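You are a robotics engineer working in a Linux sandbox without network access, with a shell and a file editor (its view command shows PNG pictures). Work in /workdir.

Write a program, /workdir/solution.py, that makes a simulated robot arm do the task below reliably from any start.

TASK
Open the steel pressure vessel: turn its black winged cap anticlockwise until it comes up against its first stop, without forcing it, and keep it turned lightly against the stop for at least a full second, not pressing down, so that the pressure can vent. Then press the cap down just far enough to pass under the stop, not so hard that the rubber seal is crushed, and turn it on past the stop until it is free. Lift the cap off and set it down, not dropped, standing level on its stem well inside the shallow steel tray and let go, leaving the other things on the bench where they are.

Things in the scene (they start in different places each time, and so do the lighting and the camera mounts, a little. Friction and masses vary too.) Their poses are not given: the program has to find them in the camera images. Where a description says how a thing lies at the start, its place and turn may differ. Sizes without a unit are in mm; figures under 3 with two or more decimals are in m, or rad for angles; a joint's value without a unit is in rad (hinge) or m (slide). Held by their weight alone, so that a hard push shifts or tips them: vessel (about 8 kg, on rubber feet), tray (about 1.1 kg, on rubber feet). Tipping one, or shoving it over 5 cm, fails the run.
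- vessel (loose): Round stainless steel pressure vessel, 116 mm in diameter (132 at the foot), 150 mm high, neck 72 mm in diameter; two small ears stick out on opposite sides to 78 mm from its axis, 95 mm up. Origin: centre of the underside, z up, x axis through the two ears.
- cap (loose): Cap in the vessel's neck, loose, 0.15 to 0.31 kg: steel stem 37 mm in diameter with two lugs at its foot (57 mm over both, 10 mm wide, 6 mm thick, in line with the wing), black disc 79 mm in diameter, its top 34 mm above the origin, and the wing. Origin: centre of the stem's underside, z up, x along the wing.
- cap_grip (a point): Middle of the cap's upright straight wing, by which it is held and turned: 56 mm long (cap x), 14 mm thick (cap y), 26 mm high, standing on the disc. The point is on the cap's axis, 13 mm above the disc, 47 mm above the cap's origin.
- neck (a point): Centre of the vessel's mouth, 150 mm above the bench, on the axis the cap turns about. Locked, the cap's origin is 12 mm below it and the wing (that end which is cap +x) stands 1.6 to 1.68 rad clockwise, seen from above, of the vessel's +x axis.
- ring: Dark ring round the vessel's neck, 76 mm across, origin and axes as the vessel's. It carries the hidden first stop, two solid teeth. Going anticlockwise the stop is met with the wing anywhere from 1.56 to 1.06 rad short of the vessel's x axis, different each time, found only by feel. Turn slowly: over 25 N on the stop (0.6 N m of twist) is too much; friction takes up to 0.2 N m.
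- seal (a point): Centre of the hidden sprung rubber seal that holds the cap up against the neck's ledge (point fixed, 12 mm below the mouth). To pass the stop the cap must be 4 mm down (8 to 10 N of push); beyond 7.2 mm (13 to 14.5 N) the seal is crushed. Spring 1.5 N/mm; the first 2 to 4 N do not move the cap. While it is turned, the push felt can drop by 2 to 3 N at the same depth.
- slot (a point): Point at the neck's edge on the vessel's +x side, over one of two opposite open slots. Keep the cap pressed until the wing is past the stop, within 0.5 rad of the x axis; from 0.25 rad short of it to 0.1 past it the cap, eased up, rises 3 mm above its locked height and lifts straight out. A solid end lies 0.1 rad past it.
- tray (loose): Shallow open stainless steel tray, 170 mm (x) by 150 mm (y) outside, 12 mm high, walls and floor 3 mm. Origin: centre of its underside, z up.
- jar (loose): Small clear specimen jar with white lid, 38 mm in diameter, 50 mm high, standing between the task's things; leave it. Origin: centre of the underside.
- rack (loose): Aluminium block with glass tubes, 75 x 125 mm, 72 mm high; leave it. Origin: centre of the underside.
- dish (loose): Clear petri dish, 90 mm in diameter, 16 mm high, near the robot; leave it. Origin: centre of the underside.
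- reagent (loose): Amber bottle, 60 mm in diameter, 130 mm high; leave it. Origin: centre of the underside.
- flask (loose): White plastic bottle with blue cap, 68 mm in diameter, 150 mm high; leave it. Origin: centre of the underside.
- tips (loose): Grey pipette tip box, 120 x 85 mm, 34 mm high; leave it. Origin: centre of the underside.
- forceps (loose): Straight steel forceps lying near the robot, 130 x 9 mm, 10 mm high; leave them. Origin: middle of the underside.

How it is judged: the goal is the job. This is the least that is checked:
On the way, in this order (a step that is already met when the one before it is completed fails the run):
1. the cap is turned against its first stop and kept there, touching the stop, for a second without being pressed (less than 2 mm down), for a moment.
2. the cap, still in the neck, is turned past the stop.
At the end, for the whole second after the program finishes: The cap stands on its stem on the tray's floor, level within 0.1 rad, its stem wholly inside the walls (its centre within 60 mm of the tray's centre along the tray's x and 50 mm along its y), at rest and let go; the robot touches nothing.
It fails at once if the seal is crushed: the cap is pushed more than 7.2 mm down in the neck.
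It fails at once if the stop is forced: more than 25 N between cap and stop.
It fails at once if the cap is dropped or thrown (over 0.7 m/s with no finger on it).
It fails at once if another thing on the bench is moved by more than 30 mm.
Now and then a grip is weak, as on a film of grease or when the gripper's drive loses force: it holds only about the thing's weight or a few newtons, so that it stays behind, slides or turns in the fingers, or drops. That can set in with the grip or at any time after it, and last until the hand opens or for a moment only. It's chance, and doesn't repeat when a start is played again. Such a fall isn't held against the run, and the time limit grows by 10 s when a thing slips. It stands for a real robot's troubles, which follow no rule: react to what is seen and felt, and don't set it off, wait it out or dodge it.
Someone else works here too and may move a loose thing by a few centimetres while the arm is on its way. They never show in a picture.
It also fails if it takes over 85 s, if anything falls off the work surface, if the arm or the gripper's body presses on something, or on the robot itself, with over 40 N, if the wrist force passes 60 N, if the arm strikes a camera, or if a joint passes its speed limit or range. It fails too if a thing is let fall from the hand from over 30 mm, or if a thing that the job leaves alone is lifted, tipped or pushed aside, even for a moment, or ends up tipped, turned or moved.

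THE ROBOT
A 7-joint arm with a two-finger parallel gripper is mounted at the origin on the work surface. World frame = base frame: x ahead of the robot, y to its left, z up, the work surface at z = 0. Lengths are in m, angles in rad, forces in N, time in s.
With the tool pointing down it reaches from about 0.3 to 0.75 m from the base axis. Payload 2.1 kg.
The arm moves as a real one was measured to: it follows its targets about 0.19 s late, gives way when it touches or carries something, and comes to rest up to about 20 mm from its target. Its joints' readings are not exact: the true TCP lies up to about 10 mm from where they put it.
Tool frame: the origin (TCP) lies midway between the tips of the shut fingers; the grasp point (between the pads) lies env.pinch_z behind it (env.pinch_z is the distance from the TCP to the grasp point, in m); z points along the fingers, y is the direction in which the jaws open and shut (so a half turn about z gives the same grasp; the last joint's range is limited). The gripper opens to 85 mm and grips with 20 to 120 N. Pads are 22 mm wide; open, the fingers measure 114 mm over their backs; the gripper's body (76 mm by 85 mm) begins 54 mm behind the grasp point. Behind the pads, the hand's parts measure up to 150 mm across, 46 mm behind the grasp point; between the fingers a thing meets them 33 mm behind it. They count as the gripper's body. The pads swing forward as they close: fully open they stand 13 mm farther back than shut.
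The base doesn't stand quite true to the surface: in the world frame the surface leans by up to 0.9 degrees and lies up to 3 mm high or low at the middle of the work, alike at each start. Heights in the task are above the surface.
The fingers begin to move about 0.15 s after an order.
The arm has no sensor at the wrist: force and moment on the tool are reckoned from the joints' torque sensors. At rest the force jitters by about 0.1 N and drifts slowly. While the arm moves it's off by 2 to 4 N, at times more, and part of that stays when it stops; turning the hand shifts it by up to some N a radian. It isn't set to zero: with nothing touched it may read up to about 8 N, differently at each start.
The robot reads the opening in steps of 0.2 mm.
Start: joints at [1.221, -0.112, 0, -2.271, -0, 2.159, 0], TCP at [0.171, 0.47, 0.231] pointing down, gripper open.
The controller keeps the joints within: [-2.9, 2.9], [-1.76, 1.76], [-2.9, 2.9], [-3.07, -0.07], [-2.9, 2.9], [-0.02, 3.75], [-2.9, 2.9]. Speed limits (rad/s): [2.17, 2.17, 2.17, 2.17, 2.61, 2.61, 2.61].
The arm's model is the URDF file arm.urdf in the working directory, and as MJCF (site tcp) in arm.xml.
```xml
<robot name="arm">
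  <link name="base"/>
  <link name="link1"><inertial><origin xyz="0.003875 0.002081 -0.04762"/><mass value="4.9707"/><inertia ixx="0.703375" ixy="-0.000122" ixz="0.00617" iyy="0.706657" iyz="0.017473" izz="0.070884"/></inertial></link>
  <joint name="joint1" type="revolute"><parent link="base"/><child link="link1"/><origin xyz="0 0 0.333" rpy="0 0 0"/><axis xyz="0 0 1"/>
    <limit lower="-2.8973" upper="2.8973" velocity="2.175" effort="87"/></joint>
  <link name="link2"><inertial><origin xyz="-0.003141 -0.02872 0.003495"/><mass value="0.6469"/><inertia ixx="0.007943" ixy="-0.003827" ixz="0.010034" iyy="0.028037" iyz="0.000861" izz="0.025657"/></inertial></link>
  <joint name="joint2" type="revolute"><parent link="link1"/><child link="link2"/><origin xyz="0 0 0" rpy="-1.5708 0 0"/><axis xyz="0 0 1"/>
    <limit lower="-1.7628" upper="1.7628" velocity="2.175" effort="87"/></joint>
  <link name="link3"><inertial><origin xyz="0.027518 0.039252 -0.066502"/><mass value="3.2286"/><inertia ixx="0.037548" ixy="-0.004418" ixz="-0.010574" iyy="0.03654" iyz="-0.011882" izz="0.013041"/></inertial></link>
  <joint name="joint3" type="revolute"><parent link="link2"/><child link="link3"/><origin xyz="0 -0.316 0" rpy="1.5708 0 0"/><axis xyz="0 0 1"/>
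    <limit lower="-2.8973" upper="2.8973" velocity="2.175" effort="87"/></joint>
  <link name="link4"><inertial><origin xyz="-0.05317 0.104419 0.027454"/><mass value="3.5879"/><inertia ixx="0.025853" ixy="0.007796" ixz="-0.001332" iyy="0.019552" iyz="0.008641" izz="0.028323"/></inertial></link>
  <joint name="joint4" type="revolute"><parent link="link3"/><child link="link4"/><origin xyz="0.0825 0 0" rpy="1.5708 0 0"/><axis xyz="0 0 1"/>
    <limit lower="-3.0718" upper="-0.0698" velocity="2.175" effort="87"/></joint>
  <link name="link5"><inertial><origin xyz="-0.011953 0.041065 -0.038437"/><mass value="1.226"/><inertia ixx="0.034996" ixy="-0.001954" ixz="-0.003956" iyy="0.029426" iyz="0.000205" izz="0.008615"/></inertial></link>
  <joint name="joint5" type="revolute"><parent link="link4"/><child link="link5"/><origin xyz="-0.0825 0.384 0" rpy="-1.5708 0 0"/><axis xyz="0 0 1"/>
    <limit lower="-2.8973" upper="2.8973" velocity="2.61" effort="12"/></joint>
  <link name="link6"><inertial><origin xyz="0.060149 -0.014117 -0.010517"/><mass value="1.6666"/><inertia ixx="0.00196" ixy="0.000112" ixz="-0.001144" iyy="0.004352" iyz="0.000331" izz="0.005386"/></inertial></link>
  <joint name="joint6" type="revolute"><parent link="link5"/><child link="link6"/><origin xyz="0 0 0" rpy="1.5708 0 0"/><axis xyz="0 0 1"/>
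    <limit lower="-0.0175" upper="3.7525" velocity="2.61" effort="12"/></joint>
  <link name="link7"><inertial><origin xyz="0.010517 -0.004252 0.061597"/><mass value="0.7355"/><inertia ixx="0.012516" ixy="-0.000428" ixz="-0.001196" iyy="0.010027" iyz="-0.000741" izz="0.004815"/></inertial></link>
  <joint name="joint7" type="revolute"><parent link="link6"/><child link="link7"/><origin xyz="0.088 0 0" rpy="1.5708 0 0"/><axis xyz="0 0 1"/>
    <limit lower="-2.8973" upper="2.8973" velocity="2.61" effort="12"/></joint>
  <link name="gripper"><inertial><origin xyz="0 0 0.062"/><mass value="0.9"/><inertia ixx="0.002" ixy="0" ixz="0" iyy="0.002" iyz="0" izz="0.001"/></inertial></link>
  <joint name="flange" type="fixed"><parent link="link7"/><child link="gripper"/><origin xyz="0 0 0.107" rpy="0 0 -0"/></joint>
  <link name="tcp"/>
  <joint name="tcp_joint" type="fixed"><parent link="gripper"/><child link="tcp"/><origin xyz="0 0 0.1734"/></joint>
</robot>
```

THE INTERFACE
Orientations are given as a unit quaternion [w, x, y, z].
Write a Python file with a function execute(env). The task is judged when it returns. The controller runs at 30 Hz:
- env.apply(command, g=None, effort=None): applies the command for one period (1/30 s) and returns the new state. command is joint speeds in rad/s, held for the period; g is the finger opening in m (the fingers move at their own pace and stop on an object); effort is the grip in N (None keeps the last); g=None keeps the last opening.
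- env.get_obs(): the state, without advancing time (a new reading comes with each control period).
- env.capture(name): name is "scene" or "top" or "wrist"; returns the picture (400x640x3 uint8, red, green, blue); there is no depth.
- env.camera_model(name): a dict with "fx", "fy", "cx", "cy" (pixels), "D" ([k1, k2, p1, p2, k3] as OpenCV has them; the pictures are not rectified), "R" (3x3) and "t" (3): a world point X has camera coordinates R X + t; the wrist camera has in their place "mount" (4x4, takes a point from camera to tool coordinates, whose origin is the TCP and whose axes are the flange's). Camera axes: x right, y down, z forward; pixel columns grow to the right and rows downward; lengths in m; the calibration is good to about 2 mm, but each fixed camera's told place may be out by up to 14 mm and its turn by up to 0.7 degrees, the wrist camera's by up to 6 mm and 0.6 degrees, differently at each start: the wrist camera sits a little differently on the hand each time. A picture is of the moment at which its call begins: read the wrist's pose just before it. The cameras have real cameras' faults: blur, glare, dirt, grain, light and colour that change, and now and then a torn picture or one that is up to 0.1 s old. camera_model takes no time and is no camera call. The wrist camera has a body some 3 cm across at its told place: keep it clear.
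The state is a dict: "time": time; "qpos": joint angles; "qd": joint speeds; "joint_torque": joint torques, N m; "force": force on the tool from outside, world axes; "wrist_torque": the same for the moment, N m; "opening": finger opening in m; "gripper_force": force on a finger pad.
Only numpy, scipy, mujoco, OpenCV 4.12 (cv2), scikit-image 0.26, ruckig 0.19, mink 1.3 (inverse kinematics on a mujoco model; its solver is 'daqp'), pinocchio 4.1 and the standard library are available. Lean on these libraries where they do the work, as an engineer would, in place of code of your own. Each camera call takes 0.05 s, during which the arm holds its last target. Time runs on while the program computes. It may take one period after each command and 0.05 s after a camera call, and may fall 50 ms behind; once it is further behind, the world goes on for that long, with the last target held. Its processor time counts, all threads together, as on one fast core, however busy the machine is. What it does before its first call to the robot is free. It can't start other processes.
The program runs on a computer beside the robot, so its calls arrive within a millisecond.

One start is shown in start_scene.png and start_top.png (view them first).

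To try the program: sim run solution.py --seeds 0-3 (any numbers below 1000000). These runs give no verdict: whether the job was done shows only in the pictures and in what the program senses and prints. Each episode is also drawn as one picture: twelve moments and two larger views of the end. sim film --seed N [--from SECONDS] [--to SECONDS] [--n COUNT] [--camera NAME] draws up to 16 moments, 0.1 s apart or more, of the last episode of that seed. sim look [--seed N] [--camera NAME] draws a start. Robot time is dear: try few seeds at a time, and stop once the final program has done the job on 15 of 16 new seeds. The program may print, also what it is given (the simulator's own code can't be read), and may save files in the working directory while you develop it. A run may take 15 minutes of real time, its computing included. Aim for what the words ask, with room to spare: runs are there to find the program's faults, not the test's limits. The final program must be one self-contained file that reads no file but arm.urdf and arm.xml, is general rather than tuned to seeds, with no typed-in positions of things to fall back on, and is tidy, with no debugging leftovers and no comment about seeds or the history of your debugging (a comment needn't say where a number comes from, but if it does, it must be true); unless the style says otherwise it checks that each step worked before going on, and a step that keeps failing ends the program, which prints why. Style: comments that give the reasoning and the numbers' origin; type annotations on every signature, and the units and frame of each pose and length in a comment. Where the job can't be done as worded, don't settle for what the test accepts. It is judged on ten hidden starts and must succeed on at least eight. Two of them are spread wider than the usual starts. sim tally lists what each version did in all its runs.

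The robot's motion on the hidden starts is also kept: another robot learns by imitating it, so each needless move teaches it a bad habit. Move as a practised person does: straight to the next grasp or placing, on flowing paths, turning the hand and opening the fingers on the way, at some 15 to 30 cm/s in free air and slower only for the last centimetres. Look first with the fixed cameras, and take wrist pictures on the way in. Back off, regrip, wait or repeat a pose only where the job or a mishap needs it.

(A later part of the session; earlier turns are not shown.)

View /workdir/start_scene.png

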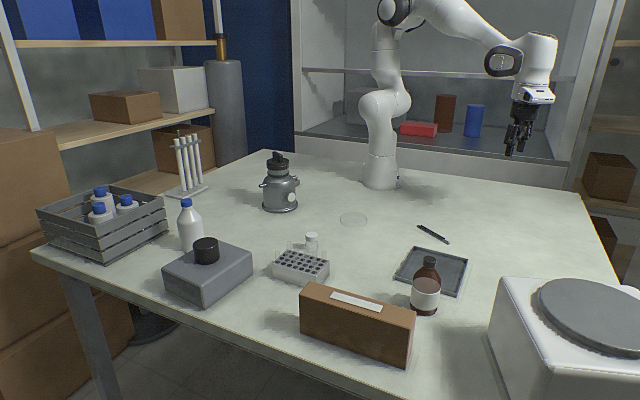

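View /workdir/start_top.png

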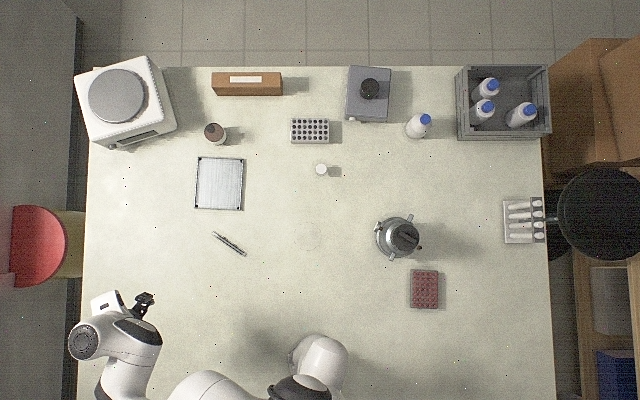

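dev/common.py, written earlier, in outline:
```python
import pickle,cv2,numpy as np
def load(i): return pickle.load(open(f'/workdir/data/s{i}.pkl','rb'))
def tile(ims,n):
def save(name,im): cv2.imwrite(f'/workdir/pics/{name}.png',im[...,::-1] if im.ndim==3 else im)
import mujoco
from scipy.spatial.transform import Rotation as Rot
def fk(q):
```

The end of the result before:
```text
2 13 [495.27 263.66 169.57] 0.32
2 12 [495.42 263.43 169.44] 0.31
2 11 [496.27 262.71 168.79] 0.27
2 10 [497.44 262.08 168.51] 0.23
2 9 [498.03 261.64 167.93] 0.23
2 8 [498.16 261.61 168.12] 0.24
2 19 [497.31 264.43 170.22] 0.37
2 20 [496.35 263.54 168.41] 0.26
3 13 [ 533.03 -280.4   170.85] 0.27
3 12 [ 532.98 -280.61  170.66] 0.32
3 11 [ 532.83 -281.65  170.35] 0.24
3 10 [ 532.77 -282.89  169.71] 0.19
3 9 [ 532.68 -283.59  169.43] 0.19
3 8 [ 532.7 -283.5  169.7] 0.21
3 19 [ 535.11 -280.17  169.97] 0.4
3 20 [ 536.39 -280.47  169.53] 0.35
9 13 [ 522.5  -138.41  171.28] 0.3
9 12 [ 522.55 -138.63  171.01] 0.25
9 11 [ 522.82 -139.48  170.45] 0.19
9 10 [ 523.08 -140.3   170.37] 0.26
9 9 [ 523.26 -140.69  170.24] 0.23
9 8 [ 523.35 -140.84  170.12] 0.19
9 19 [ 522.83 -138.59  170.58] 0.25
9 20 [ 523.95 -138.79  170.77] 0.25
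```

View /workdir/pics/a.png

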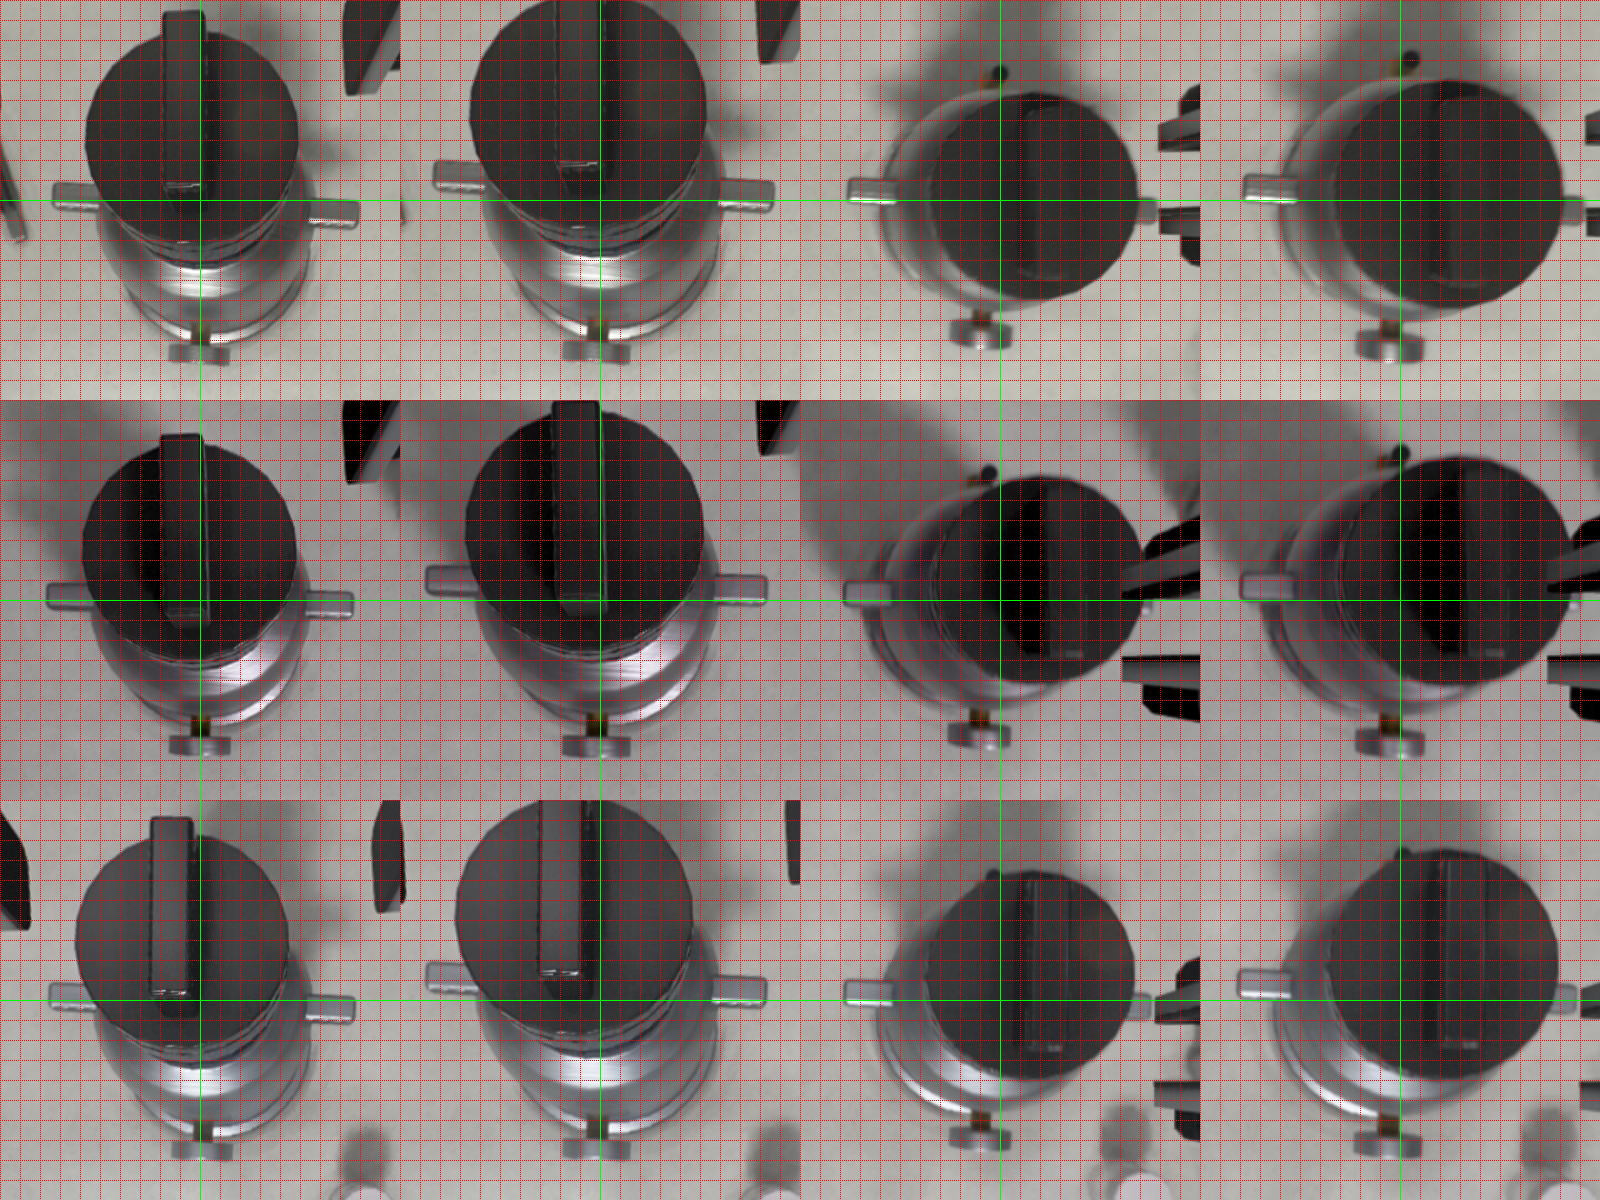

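```bash
cd /workdir; cat > solution.py <<'E'
"""Vent and open the pressure vessel, then stand its cap in the tray.

Units: m, rad, s, N and N m unless a comment says otherwise.
Frames: "world" is the robot's base frame as the joint readings give it; "tool" has its origin at
the TCP, z along the fingers and y across the jaws. A "yaw" is a turn about world z, anticlockwise
from above; the hand's yaw is the heading of tool x, which lies along the wing when it is held.

The fixed cameras find the vessel and the tray to a few centimetres. The wrist camera, calibrated on
the fingertips, tracks each on the way in. The force reading wanders by more than the margin between
"passes the stop" and "crushes the seal", so the depth is taken from the joint readings instead, while
the wrist camera watches for the cap sliding in the fingers.
"""
from collections import deque
from dataclasses import dataclass
from typing import Any, Callable, Optional, Sequence

import cv2
import mink
import mujoco
import numpy as np
import ruckig
from scipy.optimize import least_squares

Array = np.ndarray
Outline = tuple[Array, Array]  # points on edges (n x 3, m) and unit tangents (n x 3), in one frame

# Sizes from the task description, m.
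DISC_RADIUS = 0.0395
DISC_TOP = 0.034                       # above the stem's underside
WING_HEIGHT = 0.026                    # above the disc
MOUTH = 0.150                          # above the bench
LOCKED_TOP = MOUTH - 0.012 + DISC_TOP  # top of the locked cap's disc above the bench
TRAY_HALF = np.array([0.085, 0.075])   # along the tray's x and y
TRAY_RIM, TRAY_FLOOR = 0.012, 0.003    # above the bench

# Angles of the wing from the vessel's x axis, rad, from the task description.
LOCKED_ANGLE = -1.64                   # middle of -1.68 .. -1.60
STOP_RANGE = (-1.56, -1.06)
FREE_ANGLE = -0.08                     # middle of the slot, -0.25 .. 0.1

PRESS_DEPTH = 0.0056                   # m, midway between passing (4 mm) and crushing (7.2 mm)
TIP_GAP = 0.003                        # m from fingertips to disc: twice the camera's height error
OPEN = 0.045                           # m between the pads: 15 mm of room on each side of the wing
GRIP = 70.0                            # N
PERIOD = 1 / 30                        # s, control period
SHUTTER = 0.05                         # s that a camera call takes
UP = np.array([0.0, 0.0, 1.0])


class Failure(Exception):
    """The job cannot go on."""


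class Mishap(Exception):
    """A step went wrong in a way that a fresh grip may put right."""


# ---------------------------------------------------------------------------------------------------
# Outlines of the things
# ---------------------------------------------------------------------------------------------------

def rot_z(angle: float) -> Array:
    """Rotation matrix about z."""
    c, s = np.cos(angle), np.sin(angle)
    return np.array([[c, -s, 0.0], [s, c, 0.0], [0.0, 0.0, 1.0]])


def nearest_half_turn(angle: float, near: float) -> float:
    """The angle + k pi closest to `near`: wing, ears, tray and jaws all repeat each half turn."""
    return angle + np.pi * round((near - angle) / np.pi)


def segment(start: Sequence[float], end: Sequence[float], count: int) -> Outline:
    """A straight edge between two points (m), sampled evenly."""
    span = np.subtract(end, start)
    points = start + np.outer((np.arange(count) + 0.5) / count, span)
    return points, np.tile(span / np.linalg.norm(span), (count, 1))


def join(*parts: Outline) -> Outline:
    """Several outlines as one."""
    return np.vstack([p[0] for p in parts]), np.vstack([p[1] for p in parts])


def polyline(corners: Sequence[Sequence[float]], height: float, counts: Sequence[int]) -> Outline:
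    """Level edges through the corners (x, y; m) at the given z (m)."""
    return join(*[segment((*a, height), (*b, height), n) for a, b, n in zip(corners, corners[1:], counts)])


def placed(outline: Outline, origin: Array, yaw: float = 0.0) -> Outline:
    """The outline turned about z, then moved to `origin` (m, in the frame wanted)."""
    turn = rot_z(yaw).T
    return outline[0] @ turn + origin, outline[1] @ turn


def with_opposite(outline: Outline) -> Outline:
    """The outline and its twin half a turn away."""
    return join(outline, placed(outline, np.zeros(3), np.pi))


def disc_outline(centre: Array, eye: Array) -> Outline:
    """Silhouette of the level disc whose top is at `centre`, seen from `eye` (both m, world)."""
    angles = np.linspace(0, 2 * np.pi, 90, endpoint=False)
    outward = np.c_[np.cos(angles), np.sin(angles), np.zeros_like(angles)]
    # Where the disc's wall faces the camera its lower rim is the silhouette, elsewhere its upper one.
    drop = np.where(outward @ (eye - centre) > DISC_RADIUS, 0.008, 0.001)
    return centre + DISC_RADIUS * outward - np.outer(drop, UP), np.cross(UP, outward)


# Vessel frame, m. The ears' width and the gauge on the +y side were measured in wrist pictures.
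EARS = with_opposite(polyline([(0.06, -0.0067), (0.0775, -0.0067), (0.0775, 0.0067), (0.06, 0.0067)],
                              0.102, (7, 4, 7)))
GAUGE = polyline([(0.006, 0.068), (0.017, 0.068), (0.017, 0.078), (-0.017, 0.078), (-0.017, 0.068),
                  (-0.006, 0.068)], 0.075, (2, 3, 8, 3, 2))
# Cap axes, m from the centre of the disc's top: the top edges of the wing, inside their bevel.
WING = with_opposite(polyline([(-0.027, -0.0065), (0.027, -0.0065), (0.027, 0.0065)],
                              WING_HEIGHT - 0.001, (20, 4)))
# Tray frame, m: ten points on each of the four sides.
TRAY = with_opposite(polyline(TRAY_HALF * [(-1, -1), (1, -1), (1, 1)], TRAY_RIM, (10, 10)))
# Tool frame, m: the silhouette of the fully open pads (85 mm apart, 22 mm wide, tips 13 mm behind the
# TCP), leaving out their rounded corners.
PADS = join(segment((-0.009, 0.0446, -0.013), (-0.009, 0.0486, -0.013), 5),
            segment((0.007, 0.0426, -0.013), (-0.007, 0.0426, -0.013), 12),
            segment((0.0108, 0.0426, -0.027), (0.0108, 0.0426, -0.017), 8),
            segment((-0.009, -0.0486, -0.013), (-0.009, -0.0446, -0.013), 5),
            segment((-0.007, -0.0426, -0.013), (0.007, -0.0426, -0.013), 12),
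            segment((0.0108, -0.0426, -0.017), (0.0108, -0.0426, -0.027), 8))


# ---------------------------------------------------------------------------------------------------
# Seeing
# ---------------------------------------------------------------------------------------------------

def sample(image: Array, pixels: Array) -> Array:
    """Bilinear look-up at (a x b x 2) pixel positions; zero outside the picture."""
    return cv2.remap(image, pixels.astype(np.float32), None, cv2.INTER_LINEAR)


def edge_field(grey: Array) -> Array:
    """Gradient directions, near unit length on any clear edge and near zero on grain.

    Working on the logarithm and saturating the length makes matching independent of the lighting.
    """
    log = np.log(grey + 10)
    dx, dy = cv2.Sobel(log, -1, 1, 0, scale=1 / 8), cv2.Sobel(log, -1, 0, 1, scale=1 / 8)
    length = cv2.magnitude(dx, dy)
    length += max(0.008, 2 * float(np.median(length[::4, ::4])))
    return cv2.merge([dx / length, dy / length])


def lattice(span: float, step: float, heights: Sequence[float] = (0.0,)) -> Array:
    """Trial shifts (n x 3, m) out to +-span in x and y, at each of the heights."""
    ticks = np.arange(-span, span + step / 2, step)
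    return np.stack(np.meshgrid(ticks, ticks, heights), -1).reshape(-1, 3)


@dataclass
class View:
    """An undistorted picture and the place it was taken from."""

    grey: Array                   # float32, 0 .. 255
    lens: Array                   # 3 x 3 camera matrix, pixels
    pose: Array                   # 4 x 4, camera to world, m
    tool: Optional[Array] = None  # 4 x 4, tool to world, m; wrist pictures only
    opening: float = 0.0          # m between the pads; wrist pictures only

    def __post_init__(self) -> None:
        self.eye = self.pose[:3, 3]  # m, world
        self.edges = edge_field(self.grey)

    def project(self, points: Array) -> Array:
        """Pixels of points (m, world)."""
        rays = (points - self.eye) @ (self.pose[:3, :3] @ self.lens.T)
        return rays[..., :2] / np.maximum(rays[..., 2:], 1e-3)

    def normals(self, outline: Outline) -> Array:
        """Unit normals in the picture; outward for an outline running anticlockwise as seen."""
        along = self.project(outline[0] + 1e-4 * outline[1]) - self.project(outline[0])
        return np.c_[-along[:, 1], along[:, 0]] / (np.linalg.norm(along, axis=1, keepdims=True) + 1e-12)

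    def visible(self, points: Array) -> Array:
        """Which points (m, world) lie inside the picture and not behind the fingers."""
        pixels = self.project(points)
        seen = np.all((pixels > 4) & (pixels < np.subtract(self.grey.shape[::-1], 5)), axis=1)
        if self.tool is not None:
            local, eye = ((p - self.tool[:3, 3]) @ self.tool[:3, :3] for p in (points, self.eye))
            for face in (-0.013, 0.0, 0.013):  # m, tool x: where the rays cross the fingers' slab
                share = (face - eye[0]) / np.maximum(local[:, 0] - eye[0], 1e-6)
                _, y, z = (eye + share[:, None] * (local - eye)).T
                outside = np.abs(y) - self.opening / 2
                finger = (z < 0.002) & (outside > -0.003) & (outside < 0.016)
                seen &= ~((share < 1) & (finger | (z < -0.04)))
        return seen

    def agreement(self, outline: Outline, shifts: Array) -> Array:
        """Edge strength (-1 .. 1, shifts x points) across the outline moved by each shift (m, world)."""
        return np.sum(sample(self.edges, self.project(shifts[:, None] + outline[0])) * self.normals(outline), -1)

    def plan_edges(self, centre: Array, span: float, step: float) -> tuple[Array, Array]:
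        """Edge field of the level square centre +- span as seen from above, and its points (m, world)."""
        points = centre + lattice(span, step)
        side = round(len(points) ** 0.5)
        points = points.reshape(side, side, 3)
        plan = cv2.remap(self.grey, self.project(points).astype(np.float32), None, cv2.INTER_LINEAR,
                         borderMode=cv2.BORDER_REPLICATE)
        return edge_field(plan), points

    def fit(self, shape: Callable[[Array], Outline], guess: Array, spread: Array,
            reaches: Sequence[int]) -> tuple[Array, float]:
        """Fit a dark shape's parameters to the edges within each reach (pixels) in turn.

        `spread` is how far each parameter is expected to lie from the guess. Also returns the share
        of the outline that ends up on an edge.
        """
        values = guess
        for reach in reaches:
            outline = shape(values)
            pixels, normals = self.project(outline[0]), self.normals(outline)
            offsets = np.arange(-reach - 0.5, reach + 0.6, 0.25)
            profiles = sample(self.grey, pixels[:, None] + offsets[:, None] * normals[:, None])
            rises = profiles[:, 4:] - profiles[:, :-4]
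            found = pixels + offsets[2 + rises.argmax(1), None] * normals
            clear = rises.max(1) > 1.5  # grey levels per pixel

            def misfit(trial: Array) -> Array:
                across = np.sum((self.project(shape(trial)[0]) - found) * normals, axis=1)
                return np.r_[across * clear, (trial - guess) / spread]

            result = least_squares(misfit, values, loss="soft_l1", f_scale=0.4, x_scale=spread, max_nfev=12)
            values = result.x
        return values, float(np.mean(clear & (np.abs(result.fun[:len(clear)]) < 1.2)))


def peaks(scores: Array, count: int) -> list[tuple[int, int]]:
    """Row and column of the best scores that lie at least 15 cells apart."""
    scores, found = scores.copy(), []
    for _ in range(count):
        column, row = cv2.minMaxLoc(scores)[3]
        found.append((row, column))
        cv2.circle(scores, (column, row), 15, -1.0, cv2.FILLED)
    return found


def within_reach(points: Array) -> Array:
    """Which points (m, world) lie in the arm's 0.3 to 0.75 m reach, give or take the cameras' error."""
    radius = np.hypot(points[..., 0], points[..., 1])
    return (radius > 0.25) & (radius < 0.82)


def disc_candidates(view: View, centre: Array, span: float, step: float, count: int) -> list[tuple[float, Array]]:
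    """Score and place (m, world) of dark circles of the disc's size in the level square centre +- span."""
    edges, points = view.plan_edges(centre, span, step)
    ticks = step * np.arange(-round(0.048 / step), round(0.048 / step) + 1)
    x, y = np.meshgrid(ticks, ticks)
    ring = np.exp(-0.5 * ((np.hypot(x, y) - DISC_RADIUS) / 0.002) ** 2)
    ring /= ring.sum() * DISC_RADIUS
    scores = cv2.filter2D(edges[..., 0], -1, ring * x) + cv2.filter2D(edges[..., 1], -1, ring * y)
    scores *= within_reach(points)
    return [(float(scores[p]), points[p]) for p in peaks(scores, count)]


def tray_candidates(view: View, centre: Array, span: float, yaws: Array, count: int) -> list[tuple[Array, float]]:
    """Origin (m, world) and yaw of rectangles of the tray's size on the bench, within centre +- span."""
    step = 0.003
    edges, points = view.plan_edges(centre + TRAY_RIM * UP, span, step)
    # Squared as a complex number a gradient loses its sign: steel may be lighter or darker than the bench.
    doubled = (edges[..., 0] + 1j * edges[..., 1]) ** 2
    cells = lattice(40 * step, step).reshape(81, 81, 3)
    scores = []
    for yaw in yaws:
        beyond = np.abs(cells @ rot_z(yaw))[..., :2] - (TRAY_HALF - 0.002)
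        wall = np.exp(-0.5 * (beyond.max(-1) / step) ** 2)
        kernel = wall * np.sign(beyond[..., 0] - beyond[..., 1]) / wall.sum()
        aligned = (doubled * np.exp(-2j * yaw)).real.astype(np.float32)
        scores.append(cv2.filter2D(aligned, -1, kernel, borderType=cv2.BORDER_CONSTANT))
    scores = np.stack(scores, -1)
    return [(points[p] - TRAY_RIM * UP, float(yaws[scores[p].argmax()]))
            for p in peaks(scores.max(-1) * within_reach(points), count)]


def tray_sides(view: View, origin: Array, yaw: float, shifts: Array) -> Array:
    """Edge strength of the tray's four sides, weakest first, at the best of the shifts (m, world)."""
    sides = np.abs(view.agreement(placed(TRAY, origin, yaw), shifts)).reshape(len(shifts), 4, -1).mean(2)
    return np.sort(sides[sides.sum(1).argmax()])


def yaw_scores(view: View, outline: Outline, origin: Array, yaws: Array, slack: float) -> Array:
    """Edge strength of an outline at each yaw, its origin (m, world) being out by up to `slack` (m)."""
    shifts = lattice(slack, slack / 2)
    return np.array([np.abs(view.agreement(placed(outline, origin, yaw), shifts)).mean(1).max() for yaw in yaws])


def vessel_yaw(view: View, disc: Array) -> tuple[float, float]:
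    """Rough yaw of the vessel (modulo pi) under the locked disc (m, world), and its score.

    Gauge and valve look much like the ears from afar, so the gauge and the wing vote too.
    """
    yaws, foot = np.arange(-np.pi / 2, np.pi / 2, 0.04), disc - LOCKED_TOP * UP
    gauge = np.maximum(*(yaw_scores(view, GAUGE, foot, yaws + side, 0.002) for side in (0.0, np.pi)))
    scores = (0.5 * yaw_scores(view, EARS, foot, yaws, 0.002) + 0.25 * gauge
              + 0.25 * yaw_scores(view, WING, disc, yaws + LOCKED_ANGLE, 0.001))
    return float(yaws[scores.argmax()]), float(scores.max())


def fine_yaw(view: View, outline: Outline, origin: Array, guess: float, span: float) -> tuple[float, float]:
    """Best yaw within guess +- span of an outline at `origin` (m, world), and its score."""
    for step in (0.03, 0.006):
        yaws = guess + np.arange(-span, span + step / 2, step)
        scores = yaw_scores(view, outline, origin, yaws, 0.0016)
        guess, span = float(yaws[scores.argmax()]), step
    return guess, float(scores.max())


def find_vessel(top: View, scene: View) -> tuple[Array, float]:
    """Centre of the locked disc's top (m, world) and the vessel's yaw, from the fixed cameras."""
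    rated = []
    for roundness, disc in disc_candidates(top, LOCKED_TOP * UP, 0.86, 0.003, 4):
        # Knobs and bottles are round from above too; only the vessel has its flanks in the side view.
        aside = np.cross(UP, disc - scene.eye)
        aside /= np.linalg.norm(aside)
        flanks = with_opposite(join(segment(0.058 * aside + 0.015 * UP, 0.058 * aside + 0.095 * UP, 10),
                                    segment(0.038 * aside + 0.13 * UP, 0.038 * aside + 0.17 * UP, 6)))
        side_on = np.abs(scene.agreement(placed(flanks, disc - LOCKED_TOP * UP), lattice(0.045, 0.003)))
        rated.append((roundness + side_on.mean(1).max(), disc))
    score, disc = max(rated, key=lambda entry: entry[0])
    if score < 1.1:
        raise Failure("the fixed cameras do not show the vessel")
    return disc, vessel_yaw(top, disc)[0]


def find_tray(top: View, scene: View) -> tuple[Array, float]:
    """The tray's origin (m, world) and yaw: the rectangle whose four sides both fixed cameras see."""
    rated = []
    yaws = np.linspace(-np.pi / 2, np.pi / 2, 30, endpoint=False)
    for origin, yaw in tray_candidates(top, top.eye * [1, 1, 0], 0.66, yaws, 10):
        sides = (tray_sides(top, origin, yaw, lattice(0.003, 0.0015))
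                 + tray_sides(scene, origin, yaw, lattice(0.048, 0.004)))
        rated.append((sides.mean() + sides[0], origin, yaw))
    score, origin, yaw = max(rated, key=lambda entry: entry[0])
    if score < 1.4:
        raise Failure("the fixed cameras do not show the tray")
    return origin, yaw


def fit_disc(view: View, guess: Array, reaches: Sequence[int] = (6, 3, 2)) -> Optional[Array]:
    """Centre of the disc's top (m, world) from its outline near the guess; None if it is not there."""
    outline = disc_outline(guess, view.eye)
    seen = view.visible(outline[0])
    if seen.mean() < 0.4:
        return None
    points, tangents = outline[0][seen], outline[1][seen]
    shift, share = view.fit(lambda s: (points + s, tangents), np.zeros(3), np.full(3, 0.02), reaches)
    return guess + shift if share > 0.6 else None


def seek_disc(view: View, guess: Array, span: float) -> Optional[Array]:
    """As fit_disc, for a guess (m, world) that may be out by `span` (m) sideways."""
    return fit_disc(view, disc_candidates(view, guess, span + 0.045, 0.0015, 1)[0][1])


class Camera:
    """One of the three cameras."""

    def __init__(self, env: Any, name: str) -> None:
        self.env, self.name = env, name
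        model = env.camera_model(name)
        self.lens = np.array([[model["fx"], 0, model["cx"]], [0, model["fy"], model["cy"]], [0, 0, 1.0]])
        self.maps = cv2.initUndistortRectifyMap(self.lens, np.asarray(model["D"]), None, self.lens,
                                                (640, 400), cv2.CV_32FC1)
        # 4 x 4, m: camera to tool for the wrist camera, camera to world for the fixed ones.
        self.mount = (np.array(model["mount"]) if "mount" in model
                      else np.linalg.inv(np.r_[np.c_[model["R"], model["t"]], [[0, 0, 0, 1]]]))

    def picture(self, count: int = 1) -> Array:
        """An undistorted grey picture; the median of three outvotes a torn one and thins the grain."""
        shots = [cv2.cvtColor(self.env.capture(self.name), cv2.COLOR_RGB2GRAY) for _ in range(count)]
        grey = (np.median(shots, axis=0) if count > 1 else shots[0]).astype(np.float32)
        grey = cv2.remap(grey, *self.maps, cv2.INTER_LINEAR, borderMode=cv2.BORDER_REPLICATE)
        return cv2.GaussianBlur(grey, (0, 0), 0.8)

    def still(self) -> View:
        """A view of things at rest, in the frame that the camera is mounted in."""
        return View(self.picture(3), self.lens, self.mount)

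    def calibrate_on_pads(self) -> None:
        """Correct the wrist camera's mount (told to 6 mm) so that the open pads appear where they are."""
        view = self.still()
        shifts = lattice(0.008, 0.001, np.arange(-0.008, 0.009, 0.002))
        rough = shifts[view.agreement(PADS, shifts).mean(1).argmax()]
        values, share = view.fit(lambda v: placed(PADS, v[:3], v[3]), np.r_[rough, 0.0],
                                 np.array([0.01, 0.01, 0.01, 0.005]), (5, 3))
        if share < 0.6:
            raise Failure("the wrist camera does not show the fingertips")
        error = np.eye(4)
        error[:3, :3], error[:3, 3] = rot_z(values[3]), values[:3]
        self.mount = np.linalg.inv(error) @ self.mount


# ---------------------------------------------------------------------------------------------------
# Moving
# ---------------------------------------------------------------------------------------------------

class Arm:
    """Leads the downward-pointing hand along jerk-limited paths.

    A "pose" is (x, y, z, yaw) of the TCP: m and rad, world. The robot hangs on its joint targets by
    soft springs and has sticky joints, so each target is set off from the wanted angles by the stretch
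    that gives the torque needed. The springs, friction and delay were matched to logged free moves.
    """

    JOINT_SPRING = np.diag([40.0, 30, 50, 25, 35, 25, 10])          # N m / rad
    JOINT_DAMPER = np.diag([4.0, 6, 5, 5, 3, 2, 1])                 # N m s / rad
    FLANGE_SPRING = np.diag([400.0] * 3 + [15.0] * 3)               # N / m and N m / rad
    FLANGE_DAMPER = np.diag([37.0] * 3 + [2.0] * 3)                 # N s / m and N m s / rad
    FRICTION = np.array([0.5, 0.8, 0.5, 0.6, 0.4, 0.5, 0.25])       # N m, on the low side so as not to hunt
    DELAY = 0.1                                                     # s from a command to its full torque
    SAG = 1.5                                                       # N of the hand's weight left unborne
    MAX_SPEED = 0.85 * np.array([2.17] * 4 + [2.61] * 3)            # rad/s

    def __init__(self, env: Any) -> None:
        self.model = mujoco.MjModel.from_xml_path("arm.xml")
        self.sensed, self.wanted = mink.Configuration(self.model), mink.Configuration(self.model)
        self.reach_task = mink.FrameTask("tcp", "site", position_cost=1.0, orientation_cost=0.3)
        self.elbow_task = mink.PostureTask(self.model, cost=[0, 0, 0.1, 0, 0, 0, 0])  # keeps the elbow up
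        self.elbow_task.set_target(np.zeros(7))
        self.limits = [mink.ConfigurationLimit(self.model, min_distance_from_limits=0.05)]
        self.planner, self.path = ruckig.Ruckig(4), ruckig.InputParameter(4)
        self.path.max_acceleration, self.path.max_jerk = [0.6, 0.6, 0.6, 3.0], [4.0, 4.0, 4.0, 20.0]
        # Height is timed on its own, so that a rise or a descent blends into the travel.
        together, alone = ruckig.Synchronization.Time, ruckig.Synchronization.No
        self.path.per_dof_synchronization = [together, together, alone, together]

        self.env = env
        self.trail: deque[Array] = deque(maxlen=90)  # rows of time, pose and twist
        self.opening: Optional[float] = None         # m, as ordered
        self.lift = 0.0                              # N upward on the TCP, for a load or a push
        self.stiff = True                            # whether joint errors are worked off
        self.read(env.get_obs())
        self.target = self.obs["qpos"].copy()
        self.rest_here()

    def read(self, obs: dict[str, Any]) -> None:
        """Take in a state."""
        self.obs, self.time = obs, obs["time"]
        self.sensed.update(obs["qpos"])
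        self.tool = self.sensed.get_transform_frame_to_world("tcp", "site").as_matrix()  # tool to world, m
        yaw = nearest_half_turn(np.arctan2(self.tool[1, 0], self.tool[0, 0]), obs["qpos"][0] - obs["qpos"][6])
        self.pose = np.r_[self.tool[:3, 3], yaw]
        self.trail.append(np.r_[self.time, self.pose, -obs["wrist_torque"][2]])

    def moved(self, seconds: float) -> Array:
        """Change of the pose over the last seconds."""
        trail = np.array(self.trail)
        return self.pose - [np.interp(self.time - seconds, trail[:, 0], trail[:, k]) for k in range(1, 5)]

    def twist(self, count: int) -> float:
        """Anticlockwise twist by the hand (N m, not zeroed), averaged over the last readings."""
        return float(np.mean([row[5] for row in list(self.trail)[-count:]]))

    def solve(self, pose: Array) -> Array:
        """Joint angles for a pose close to the last one solved."""
        turn = mink.SO3.from_matrix(rot_z(pose[3]) @ np.diag([1.0, -1.0, -1.0]))
        self.reach_task.set_target(mink.SE3.from_rotation_and_translation(turn, np.array(pose[:3])))
        for _ in range(2):
            step = mink.solve_ik(self.wanted, [self.reach_task, self.elbow_task], 1.0, "daqp", 1e-6,
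                                 limits=self.limits)
            self.wanted.integrate_inplace(step, 1.0)
        return self.wanted.q

    def rest_here(self) -> None:
        """Make the sensed pose the wanted one, which takes the strain out of the arm's springs."""
        self.wanted.update(self.obs["qpos"])
        self.path.current_position = self.pose.tolist()
        self.path.current_velocity = self.path.current_acceleration = [0.0] * 4
        self.aim(self.pose)
        self.trim = self.obs["qpos"] - self.solve(self.pose)  # rad added to the targets
        self.speed = np.zeros(7)                              # rad/s, wanted
        self.plan = deque([np.r_[self.time - PERIOD, self.wanted.q]], maxlen=12)  # rows of time and angles

    def aim(self, pose: Array, travel: float = 0.25, climb: float = 0.2, turn: float = 1.2) -> None:
        """Head for a pose from the present motion, at the given top speeds (m/s, m/s, rad/s)."""
        self.goal = np.array(pose)
        self.path.target_position = self.goal.tolist()
        self.path.max_velocity = [travel, travel, climb, turn]

    @property
    def lead(self) -> Array:
        """The pose that the path has reached."""
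        return np.array(self.path.current_position)

    def tick(self, pause: float = 0.0) -> None:
        """Run one control period. The path is led ahead by half of a pause (s) known to follow."""
        self.time = self.env.get_obs()["time"]
        now = self.time + pause / 2
        elapsed = float(np.clip(now - self.plan[-1][0], PERIOD / 2, 3 * PERIOD))
        trajectory = ruckig.Trajectory(4)
        self.planner.calculate(self.path, trajectory)
        state = trajectory.at_time(min(elapsed, trajectory.duration))
        self.path.current_position, self.path.current_velocity, self.path.current_acceleration = state
        angles = self.solve(self.lead)
        speed = (angles - self.plan[-1][1:]) / elapsed
        acceleration, self.speed = (speed - self.speed) / elapsed, speed
        self.plan.append(np.r_[now, angles])

        urge = speed / 0.004  # which way each joint is to slide, saturating at 1
        if self.stiff:
            plan = np.array(self.plan)
            due = [np.interp(self.obs["time"] - self.DELAY, plan[:, 0], plan[:, k]) for k in range(1, 8)]
            error = due - self.obs["qpos"]
            urge += error / 0.002
            self.trim = np.clip(self.trim + 1.5 * elapsed * error, -0.03, 0.03)

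        data, flange, tcp, inertial = self.wanted.data, np.zeros((6, 7)), np.zeros((3, 7)), np.zeros(7)
        mujoco.mj_forward(self.model, data)
        mujoco.mj_jacBody(self.model, data, flange[:3], flange[3:], self.model.body("gripper").id)
        mujoco.mj_jacSite(self.model, data, tcp, None, self.model.site("tcp").id)
        mujoco.mj_mulM(self.model, data, inertial, acceleration)
        torque = (inertial + (self.JOINT_DAMPER + flange.T @ self.FLANGE_DAMPER @ flange) @ speed
                  + self.FRICTION * np.clip(urge, -1, 1) + tcp[2] * (self.SAG + self.lift))
        stretch = np.linalg.solve(self.JOINT_SPRING + flange.T @ self.FLANGE_SPRING @ flange, torque)
        command = (angles + self.trim + stretch - self.target) / PERIOD
        command /= max(1.0, np.max(np.abs(command) / self.MAX_SPEED))
        self.target += command * PERIOD
        self.read(self.env.apply(command, self.opening, GRIP))

    def run(self, seconds: float, until: Callable[[], bool] = lambda: False) -> bool:
        """Keep going until the condition holds (True) or the time is up (False)."""
        end = self.time + seconds
        while self.time < end:
            self.tick()
            if until():
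                return True
        return False


# ---------------------------------------------------------------------------------------------------
# The job
# ---------------------------------------------------------------------------------------------------

class Job:
    """The steps of the job, and what is known about the things so far."""

    def __init__(self, env: Any) -> None:
        self.arm = Arm(env)
        self.wrist, self.top, self.scene = (Camera(env, name) for name in ("wrist", "top", "scene"))
        self.wrist.calibrate_on_pads()
        top, scene = self.top.still(), self.scene.still()
        # disc: centre of the top of the cap's disc (m, world); ears and wing: yaws of vessel and cap.
        self.disc, ears = find_vessel(top, scene)
        self.ears = self.choose_side(ears)
        self.wing = self.ears + LOCKED_ANGLE
        self.tray, self.tray_yaw = find_tray(top, scene)  # m, world
        self.first_sighting = self.disc.copy()            # m, world: shows up the top camera's error
        self.locked: Optional[Array] = None               # m, world: the disc as first gripped
        self.held = np.zeros(3)                           # m, tool: the disc when the fingers shut
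        self.stop: Optional[float] = None                 # yaw of the wing on the stop, once vented
        self.in_neck = True

    def choose_side(self, ears: float) -> float:
        """Of the vessel's equivalent yaws, the nearest whose whole turn suits the last joint's range."""
        bearing = np.arctan2(self.disc[1], self.disc[0])  # joint 1; joint 7 is this less the hand's yaw
        options = [yaw for yaw in ears + np.pi * np.arange(-2, 3)
                   if max(abs(bearing - yaw), abs(bearing - yaw - LOCKED_ANGLE)) < 2.65]
        return min(options, key=lambda yaw: abs(yaw + LOCKED_ANGLE - self.arm.pose[3]))

    def glance(self) -> View:
        """Move on for a period, then take a wrist picture."""
        arm = self.arm
        arm.tick(SHUTTER)
        return View(self.wrist.picture(), self.wrist.lens, arm.tool @ self.wrist.mount, arm.tool, arm.obs["opening"])

    def grasp_pose(self, above: float = 0.0) -> Array:
        """The pose (m, world) for holding the wing, raised by `above` (m)."""
        return np.r_[self.disc + (TIP_GAP + above) * UP, self.wing]

    def approach(self) -> None:
        """Fly to the cap in one sweep, tracking it, and sink round the wing once lined up with it."""
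        arm, sightings, turned, lined_up = self.arm, [], False, False
        arm.opening = OPEN
        deadline = arm.time + 12
        while arm.time < deadline:
            offset = arm.pose - self.grasp_pose()
            distance = np.hypot(*offset[:2])
            agreed = len(sightings) >= 2 and np.linalg.norm(sightings[-1][:2] - sightings[-2][:2]) < 0.006
            lined_up = (lined_up or agreed) and distance < 0.01 and abs(offset[3]) < 0.15
            if lined_up:
                arm.aim(self.grasp_pose(), climb=0.07)
                if offset[2] < 0.7 * WING_HEIGHT:  # lower down the fingers hide too much of the disc
                    return
            else:  # stay 20 mm over the wing, and higher while its height is only roughly known
                arm.aim(self.grasp_pose(WING_HEIGHT + (0.02 if distance < 0.07 else 0.07)), climb=0.08)
            arm.run(0.05)
            if distance > 0.09:
                continue
            view = self.glance()
            disc = seek_disc(view, self.disc, 0.08)
            if disc is None:
                continue
            ears, score = fine_yaw(view, EARS, disc - LOCKED_TOP * UP, self.ears, 0.24)
            if score < 0.5 and not turned:
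                self.ears = self.choose_side(vessel_yaw(view, disc)[0])
                ears, score = fine_yaw(view, EARS, disc - LOCKED_TOP * UP, self.ears, 0.06)
            turned = True
            wing = fine_yaw(view, WING, disc, ears + LOCKED_ANGLE, 0.03)[0]
            sightings.append(np.r_[disc, ears, wing])
            # The median of three shrugs off one stale or torn picture, yet follows a moved vessel.
            best = np.median(sightings[-3:], axis=0) if len(sightings) > 2 else sightings[-1]
            self.disc, self.ears, self.wing = best[:3], best[3], best[4]
        raise Failure("the wrist camera did not get a steady sight of the cap")

    def in_hand(self, guess: Array) -> Optional[Array]:
        """Look where the disc is (m, tool), starting from a guess (m, tool)."""
        view = self.glance()
        turn, tcp = view.tool[:3, :3], view.tool[:3, 3]
        disc = fit_disc(view, tcp + turn @ guess, (8, 4, 2))
        return None if disc is None else (disc - tcp) @ turn

    def grip(self) -> None:
        """Finish the descent, shut the fingers on the wing and note how the cap sits in them."""
        arm = self.arm
        arm.aim(self.grasp_pose(), climb=0.07)
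        if not arm.run(3.0, lambda: bool(np.all(np.abs(arm.pose - arm.goal) < [0.0015, 0.0015, 0.001, 0.015]))):
            raise Mishap("the hand did not get down round the wing")
        arm.opening = 0.0
        arm.run(0.25)
        self.idle_twist = arm.twist(8)  # N m; the fingers have not reached the wing yet
        arm.stiff = False
        arm.run(1.0, lambda: arm.obs["opening"] < 0.016)
        arm.run(0.15)
        arm.rest_here()
        looks = [self.in_hand(TIP_GAP * UP) for _ in range(3)]
        looks = [look for look in looks if look is not None]
        if not 0.011 < arm.obs["opening"] < 0.017 or not looks:
            raise Mishap("the fingers did not shut on the wing")
        self.held = np.median(looks, axis=0)
        if self.locked is None:
            self.locked = self.held_disc()
            self.tray += self.locked - self.first_sighting

    def held_disc(self) -> Array:
        """Where the disc is (m, world), given how it sits in the fingers."""
        return self.arm.tool[:3, 3] + self.arm.tool[:3, :3] @ self.held

    def depth(self) -> float:
        """How far the held cap is below its locked height, m."""
        return float(self.locked[2] - self.held_disc()[2])

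    def check_hold(self, tolerance: float) -> None:
        """Raise a Mishap if two pictures running show the cap slid by more than the tolerance (m)."""
        for _ in range(2):
            seen = self.in_hand(self.held)
            if seen is not None and abs(seen[2] - self.held[2]) < tolerance:
                return
        if seen is not None:
            self.held = seen
        raise Mishap("the cap slid in the fingers")

    def vent(self) -> None:
        """Turn until a light twist no longer moves the cap, and keep that twist on it."""
        arm = self.arm
        deadline, since = arm.time + 18, None
        while arm.time < deadline and arm.pose[3] - self.ears < STOP_RANGE[1] + 0.15:
            twist = arm.twist(2) - self.idle_twist
            rate = 0.06 * np.clip((0.32 - twist) / 0.1, 0.001, 1.0)
            arm.aim(np.r_[arm.goal[:3], self.ears], turn=rate)
            arm.tick()
            if twist < 0.2 or arm.moved(0.3)[3] > 0.004:
                since = None
            elif since is None:
                since = arm.time
            elif arm.time - since > 1.4:
                self.stop = arm.pose[3]
                return
        raise Mishap("the stop was not felt")

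    def unlock(self) -> None:
        """Press the cap under the stop, turn it to the slots and ease it up."""
        arm = self.arm
        low = arm.pose[2] + self.depth() - PRESS_DEPTH
        arm.aim(np.r_[arm.goal[:2], low, arm.pose[3] - 0.025], climb=0.007, turn=0.15)
        start, extra, turning, count = arm.time, 0.0, False, 0
        while arm.pose[3] < self.ears + FREE_ANGLE - 0.02:
            due = PRESS_DEPTH - (arm.lead[2] - low)
            if arm.lead[2] - low < 1e-4:
                extra = np.clip(extra + 4000 * PERIOD * (due - self.depth()), -5, 5)
            arm.lift = -(2.0 * min(1.0, due / 0.001) + 1500 * due + extra)
            count += 1
            if count % 6:
                arm.tick()
            else:
                self.check_hold(0.0015)
            turning = turning or self.depth() > PRESS_DEPTH - 0.0004
            if turning:
                arm.aim(np.r_[arm.goal[:3], self.ears + FREE_ANGLE], climb=0.007,
                        turn=0.06 if arm.pose[3] < self.stop + 0.03 else 0.6)
                if arm.twist(2) - self.idle_twist > 0.42:
                    raise Mishap("the cap did not pass under the stop")
            if arm.time > start + 10:
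                raise Mishap("the cap did not go down and round")
        arm.aim(np.r_[arm.goal[:2], low + PRESS_DEPTH, arm.goal[3]], climb=0.015)
        push = arm.lift
        for share in np.linspace(1, 0, 12):
            arm.lift = share * push
            arm.tick()

    def lift_out(self) -> None:
        """Draw the cap straight up until its lugs are out of the mouth."""
        arm = self.arm
        arm.lift = 2.2
        arm.aim(np.r_[arm.pose[:2], self.locked[2] + 0.055, arm.goal[3]], climb=0.05)
        idle, deadline = arm.obs["force"][2], arm.time + 2.5
        while self.depth() > -0.018:
            arm.run(0.09)
            self.check_hold(0.003)
            if arm.obs["force"][2] < idle - 14 or arm.time > deadline:
                raise Mishap("the cap did not come out of the neck")
        self.in_neck = False

    def carry(self) -> None:
        """Sweep over to the tray, tracking it, and down to just above its floor."""
        arm, sightings = self.arm, [np.r_[self.tray, self.tray_yaw]]
        arm.stiff = True
        yaw, high, deadline = arm.goal[3], arm.goal[2], arm.time + 10
        while arm.time < deadline:
            distance = np.linalg.norm(arm.lead[:2] - self.tray[:2])
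            floor = self.tray[2] + TRAY_FLOOR + DISC_TOP + self.held[2]
            arm.aim(np.r_[self.tray[:2], high if distance > 0.06 else floor, yaw], climb=0.18)
            if arm.run(0.12, lambda: arm.lead[2] < floor + 0.05):
                return
            self.check_hold(0.004)
            if distance < 0.15:
                view = self.glance()
                origin, turn = tray_candidates(view, self.tray, 0.18, self.tray_yaw + np.linspace(-0.2, 0.2, 5), 1)[0]
                if tray_sides(view, origin, turn, lattice(0.003, 0.001))[1] > 0.3:
                    sightings.append(np.r_[origin, turn])
                    best = np.median(sightings[-3:], axis=0)
                    self.tray, self.tray_yaw = best[:3], best[3]
        raise Failure("the hand did not reach the tray")

    def set_down(self) -> None:
        """Sink until the tray's floor stops the cap."""
        arm = self.arm
        floor = arm.goal[2]
        arm.aim(arm.goal - [0, 0, 0.025, 0], climb=0.025)
        arm.run(2.0, lambda: arm.pose[2] < floor + 0.012)
        arm.stiff = False
        if not arm.run(2.5, lambda: arm.moved(0.15)[2] > -0.0005 and arm.pose[2] - arm.lead[2] > 0.006):
            raise Failure("the cap did not meet the tray's floor")

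    def let_go(self) -> None:
        """Take the strain off and open the fingers."""
        arm = self.arm
        self.disc, self.wing = self.held_disc(), arm.pose[3]
        arm.lift, arm.opening = 0.0, OPEN
        arm.rest_here()
        arm.stiff = True
        if not arm.run(1.5, lambda: arm.obs["opening"] > 0.03):
            raise Failure("the fingers did not open")

    def run(self) -> None:
        """Do the whole job."""
        self.approach()
        self.grip()
        self.vent()
        self.unlock()
        self.lift_out()
        self.carry()
        self.set_down()
        self.let_go()
        self.arm.aim(self.grasp_pose(0.07))
        self.arm.run(1.0)
        print("done", seek_disc(self.glance(), self.disc, 0.03), self.tray)


def execute(env: Any) -> None:
    """Entry point."""
    cv2.setNumThreads(1)  # the time of all threads counts, so more of them gain nothing
    try:
        Job(env).run()
    except (Failure, Mishap) as reason:
        print(f"Gave up: {reason}.")
E
cat > dev/off.py <<'E'
import sys,time; sys.path.insert(0,'/workdir')
from common import *
import solution as S
np.set_printoptions(precision=3,suppress=True,linewidth=200,legacy='1.25'); cv2.setNumThreads(1)
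class E:
    def __init__(s,d): s.d=d; s.k=0
    def camera_model(s,n): return s.d[n+'_m']
    def capture(s,n): s.k+=1; return s.d[n][s.k%len(s.d[n])]
_max=max
def mx(*a,**k):
    if 'key' in k: print(np.sort([r[0] for r in a[0]])[::-1][:3],end=' ')
    return _max(*a,**k)
S.max=mx
import glob
for i in sorted(int(f[6:-4]) for f in glob.glob('data/s*.pkl')):
    e=E(load(i)); t=[time.process_time()]; print(i,end=' ')
    w=S.Camera(e,'wrist'); w.calibrate_on_pads(); t.append(time.process_time())
    a,b=S.Camera(e,'top').still(),S.Camera(e,'scene').still(); t.append(time.process_time())
    v=S.find_vessel(a,b); t.append(time.process_time()); r=S.find_tray(a,b); t.append(time.process_time())
    print(v[0][:2],round(v[1],2),r[0][:2],round(r[1],2),np.diff(t))
E
python3 dev/off.py
```

```text
0 [1.562 1.052 0.875] [2.977 1.626 1.554] [0.652 0.28 ] -0.49 [ 0.585 -0.209] 0.1 [0.025 0.017 0.085 0.403]
1 [1.593 1.264 1.199] [2.984 1.873 1.85 ] [ 0.487 -0.284] 0.47 [0.603 0.275] 0.0 [0.019 0.017 0.07  0.365]
2 [1.456 1.097 1.077] [2.573 1.495 1.39 ] [0.502 0.274] -0.41 [ 0.625 -0.18 ] -0.21 [0.019 0.02  0.066 0.374]
3 [1.676 1.146 0.966] [2.701 1.796 1.708] [ 0.535 -0.281] 0.07 [0.523 0.194] -0.21 [0.018 0.019 0.066 0.386]
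4 [1.665 1.124 1.101] [2.816 1.703 1.63 ] [0.568 0.127] -0.45 [ 0.597 -0.276] -0.21 [0.021 0.016 0.071 0.385]
5 [1.546 1.083 1.031] [2.769 1.611 1.226] [ 0.43  -0.287] -0.21 [0.557 0.296] -0.31 [0.019 0.018 0.067 0.382]
6 [1.617 1.06  1.021] [2.474 1.422 1.38 ] [0.625 0.142] -0.13 [ 0.521 -0.121] -0.1 [0.019 0.022 0.067 0.376]
7 [1.623 1.109 1.1  ] [3.028 2.38  1.728] [ 0.424 -0.221] -0.29 [0.535 0.313] 0.21 [0.019 0.018 0.068 0.379]
8 [1.686 1.166 0.81 ] [2.99  1.465 1.379] [0.565 0.319] 0.27 [ 0.48  -0.248] -0.1 [0.02  0.019 0.069 0.383]
9 [1.675 1.223 0.987] [2.223 1.513 1.43 ] [ 0.535 -0.122] 0.27 [0.494 0.276] 0.21 [0.018 0.021 0.067 0.374]
10 [1.676 1.101 1.086] [3.017 2.033 1.911] [0.502 0.163] -0.33 [ 0.543 -0.246] 0.21 [0.018 0.021 0.067 0.373]
11 [1.682 1.186 1.059] [2.786 1.668 1.126] [0.46  0.292] -0.49 [ 0.442 -0.27 ] -0.21 [0.02  0.018 0.068 0.385]
12 [1.663 1.189 1.115] [2.959 1.899 1.802] [ 0.421 -0.182] -0.29 [0.458 0.178] -0.21 [0.018 0.02  0.069 0.376]
13 [1.665 1.095 1.009] [2.88  1.678 1.255] [ 0.532 -0.155] -0.25 [0.588 0.138] -0.31 [0.019 0.022 0.066 0.37 ]
14 [1.533 1.026 1.002] [2.737 1.669 1.405] [ 0.457 -0.101] 0.39 [0.496 0.12 ] 0.1 [0.017 0.016 0.067 0.373]
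15 [1.657 1.162 1.162] [2.669 1.805 1.721] [0.514 0.223] -0.41 [ 0.628 -0.315] -0.1 [0.018 0.018 0.067 0.376]
```

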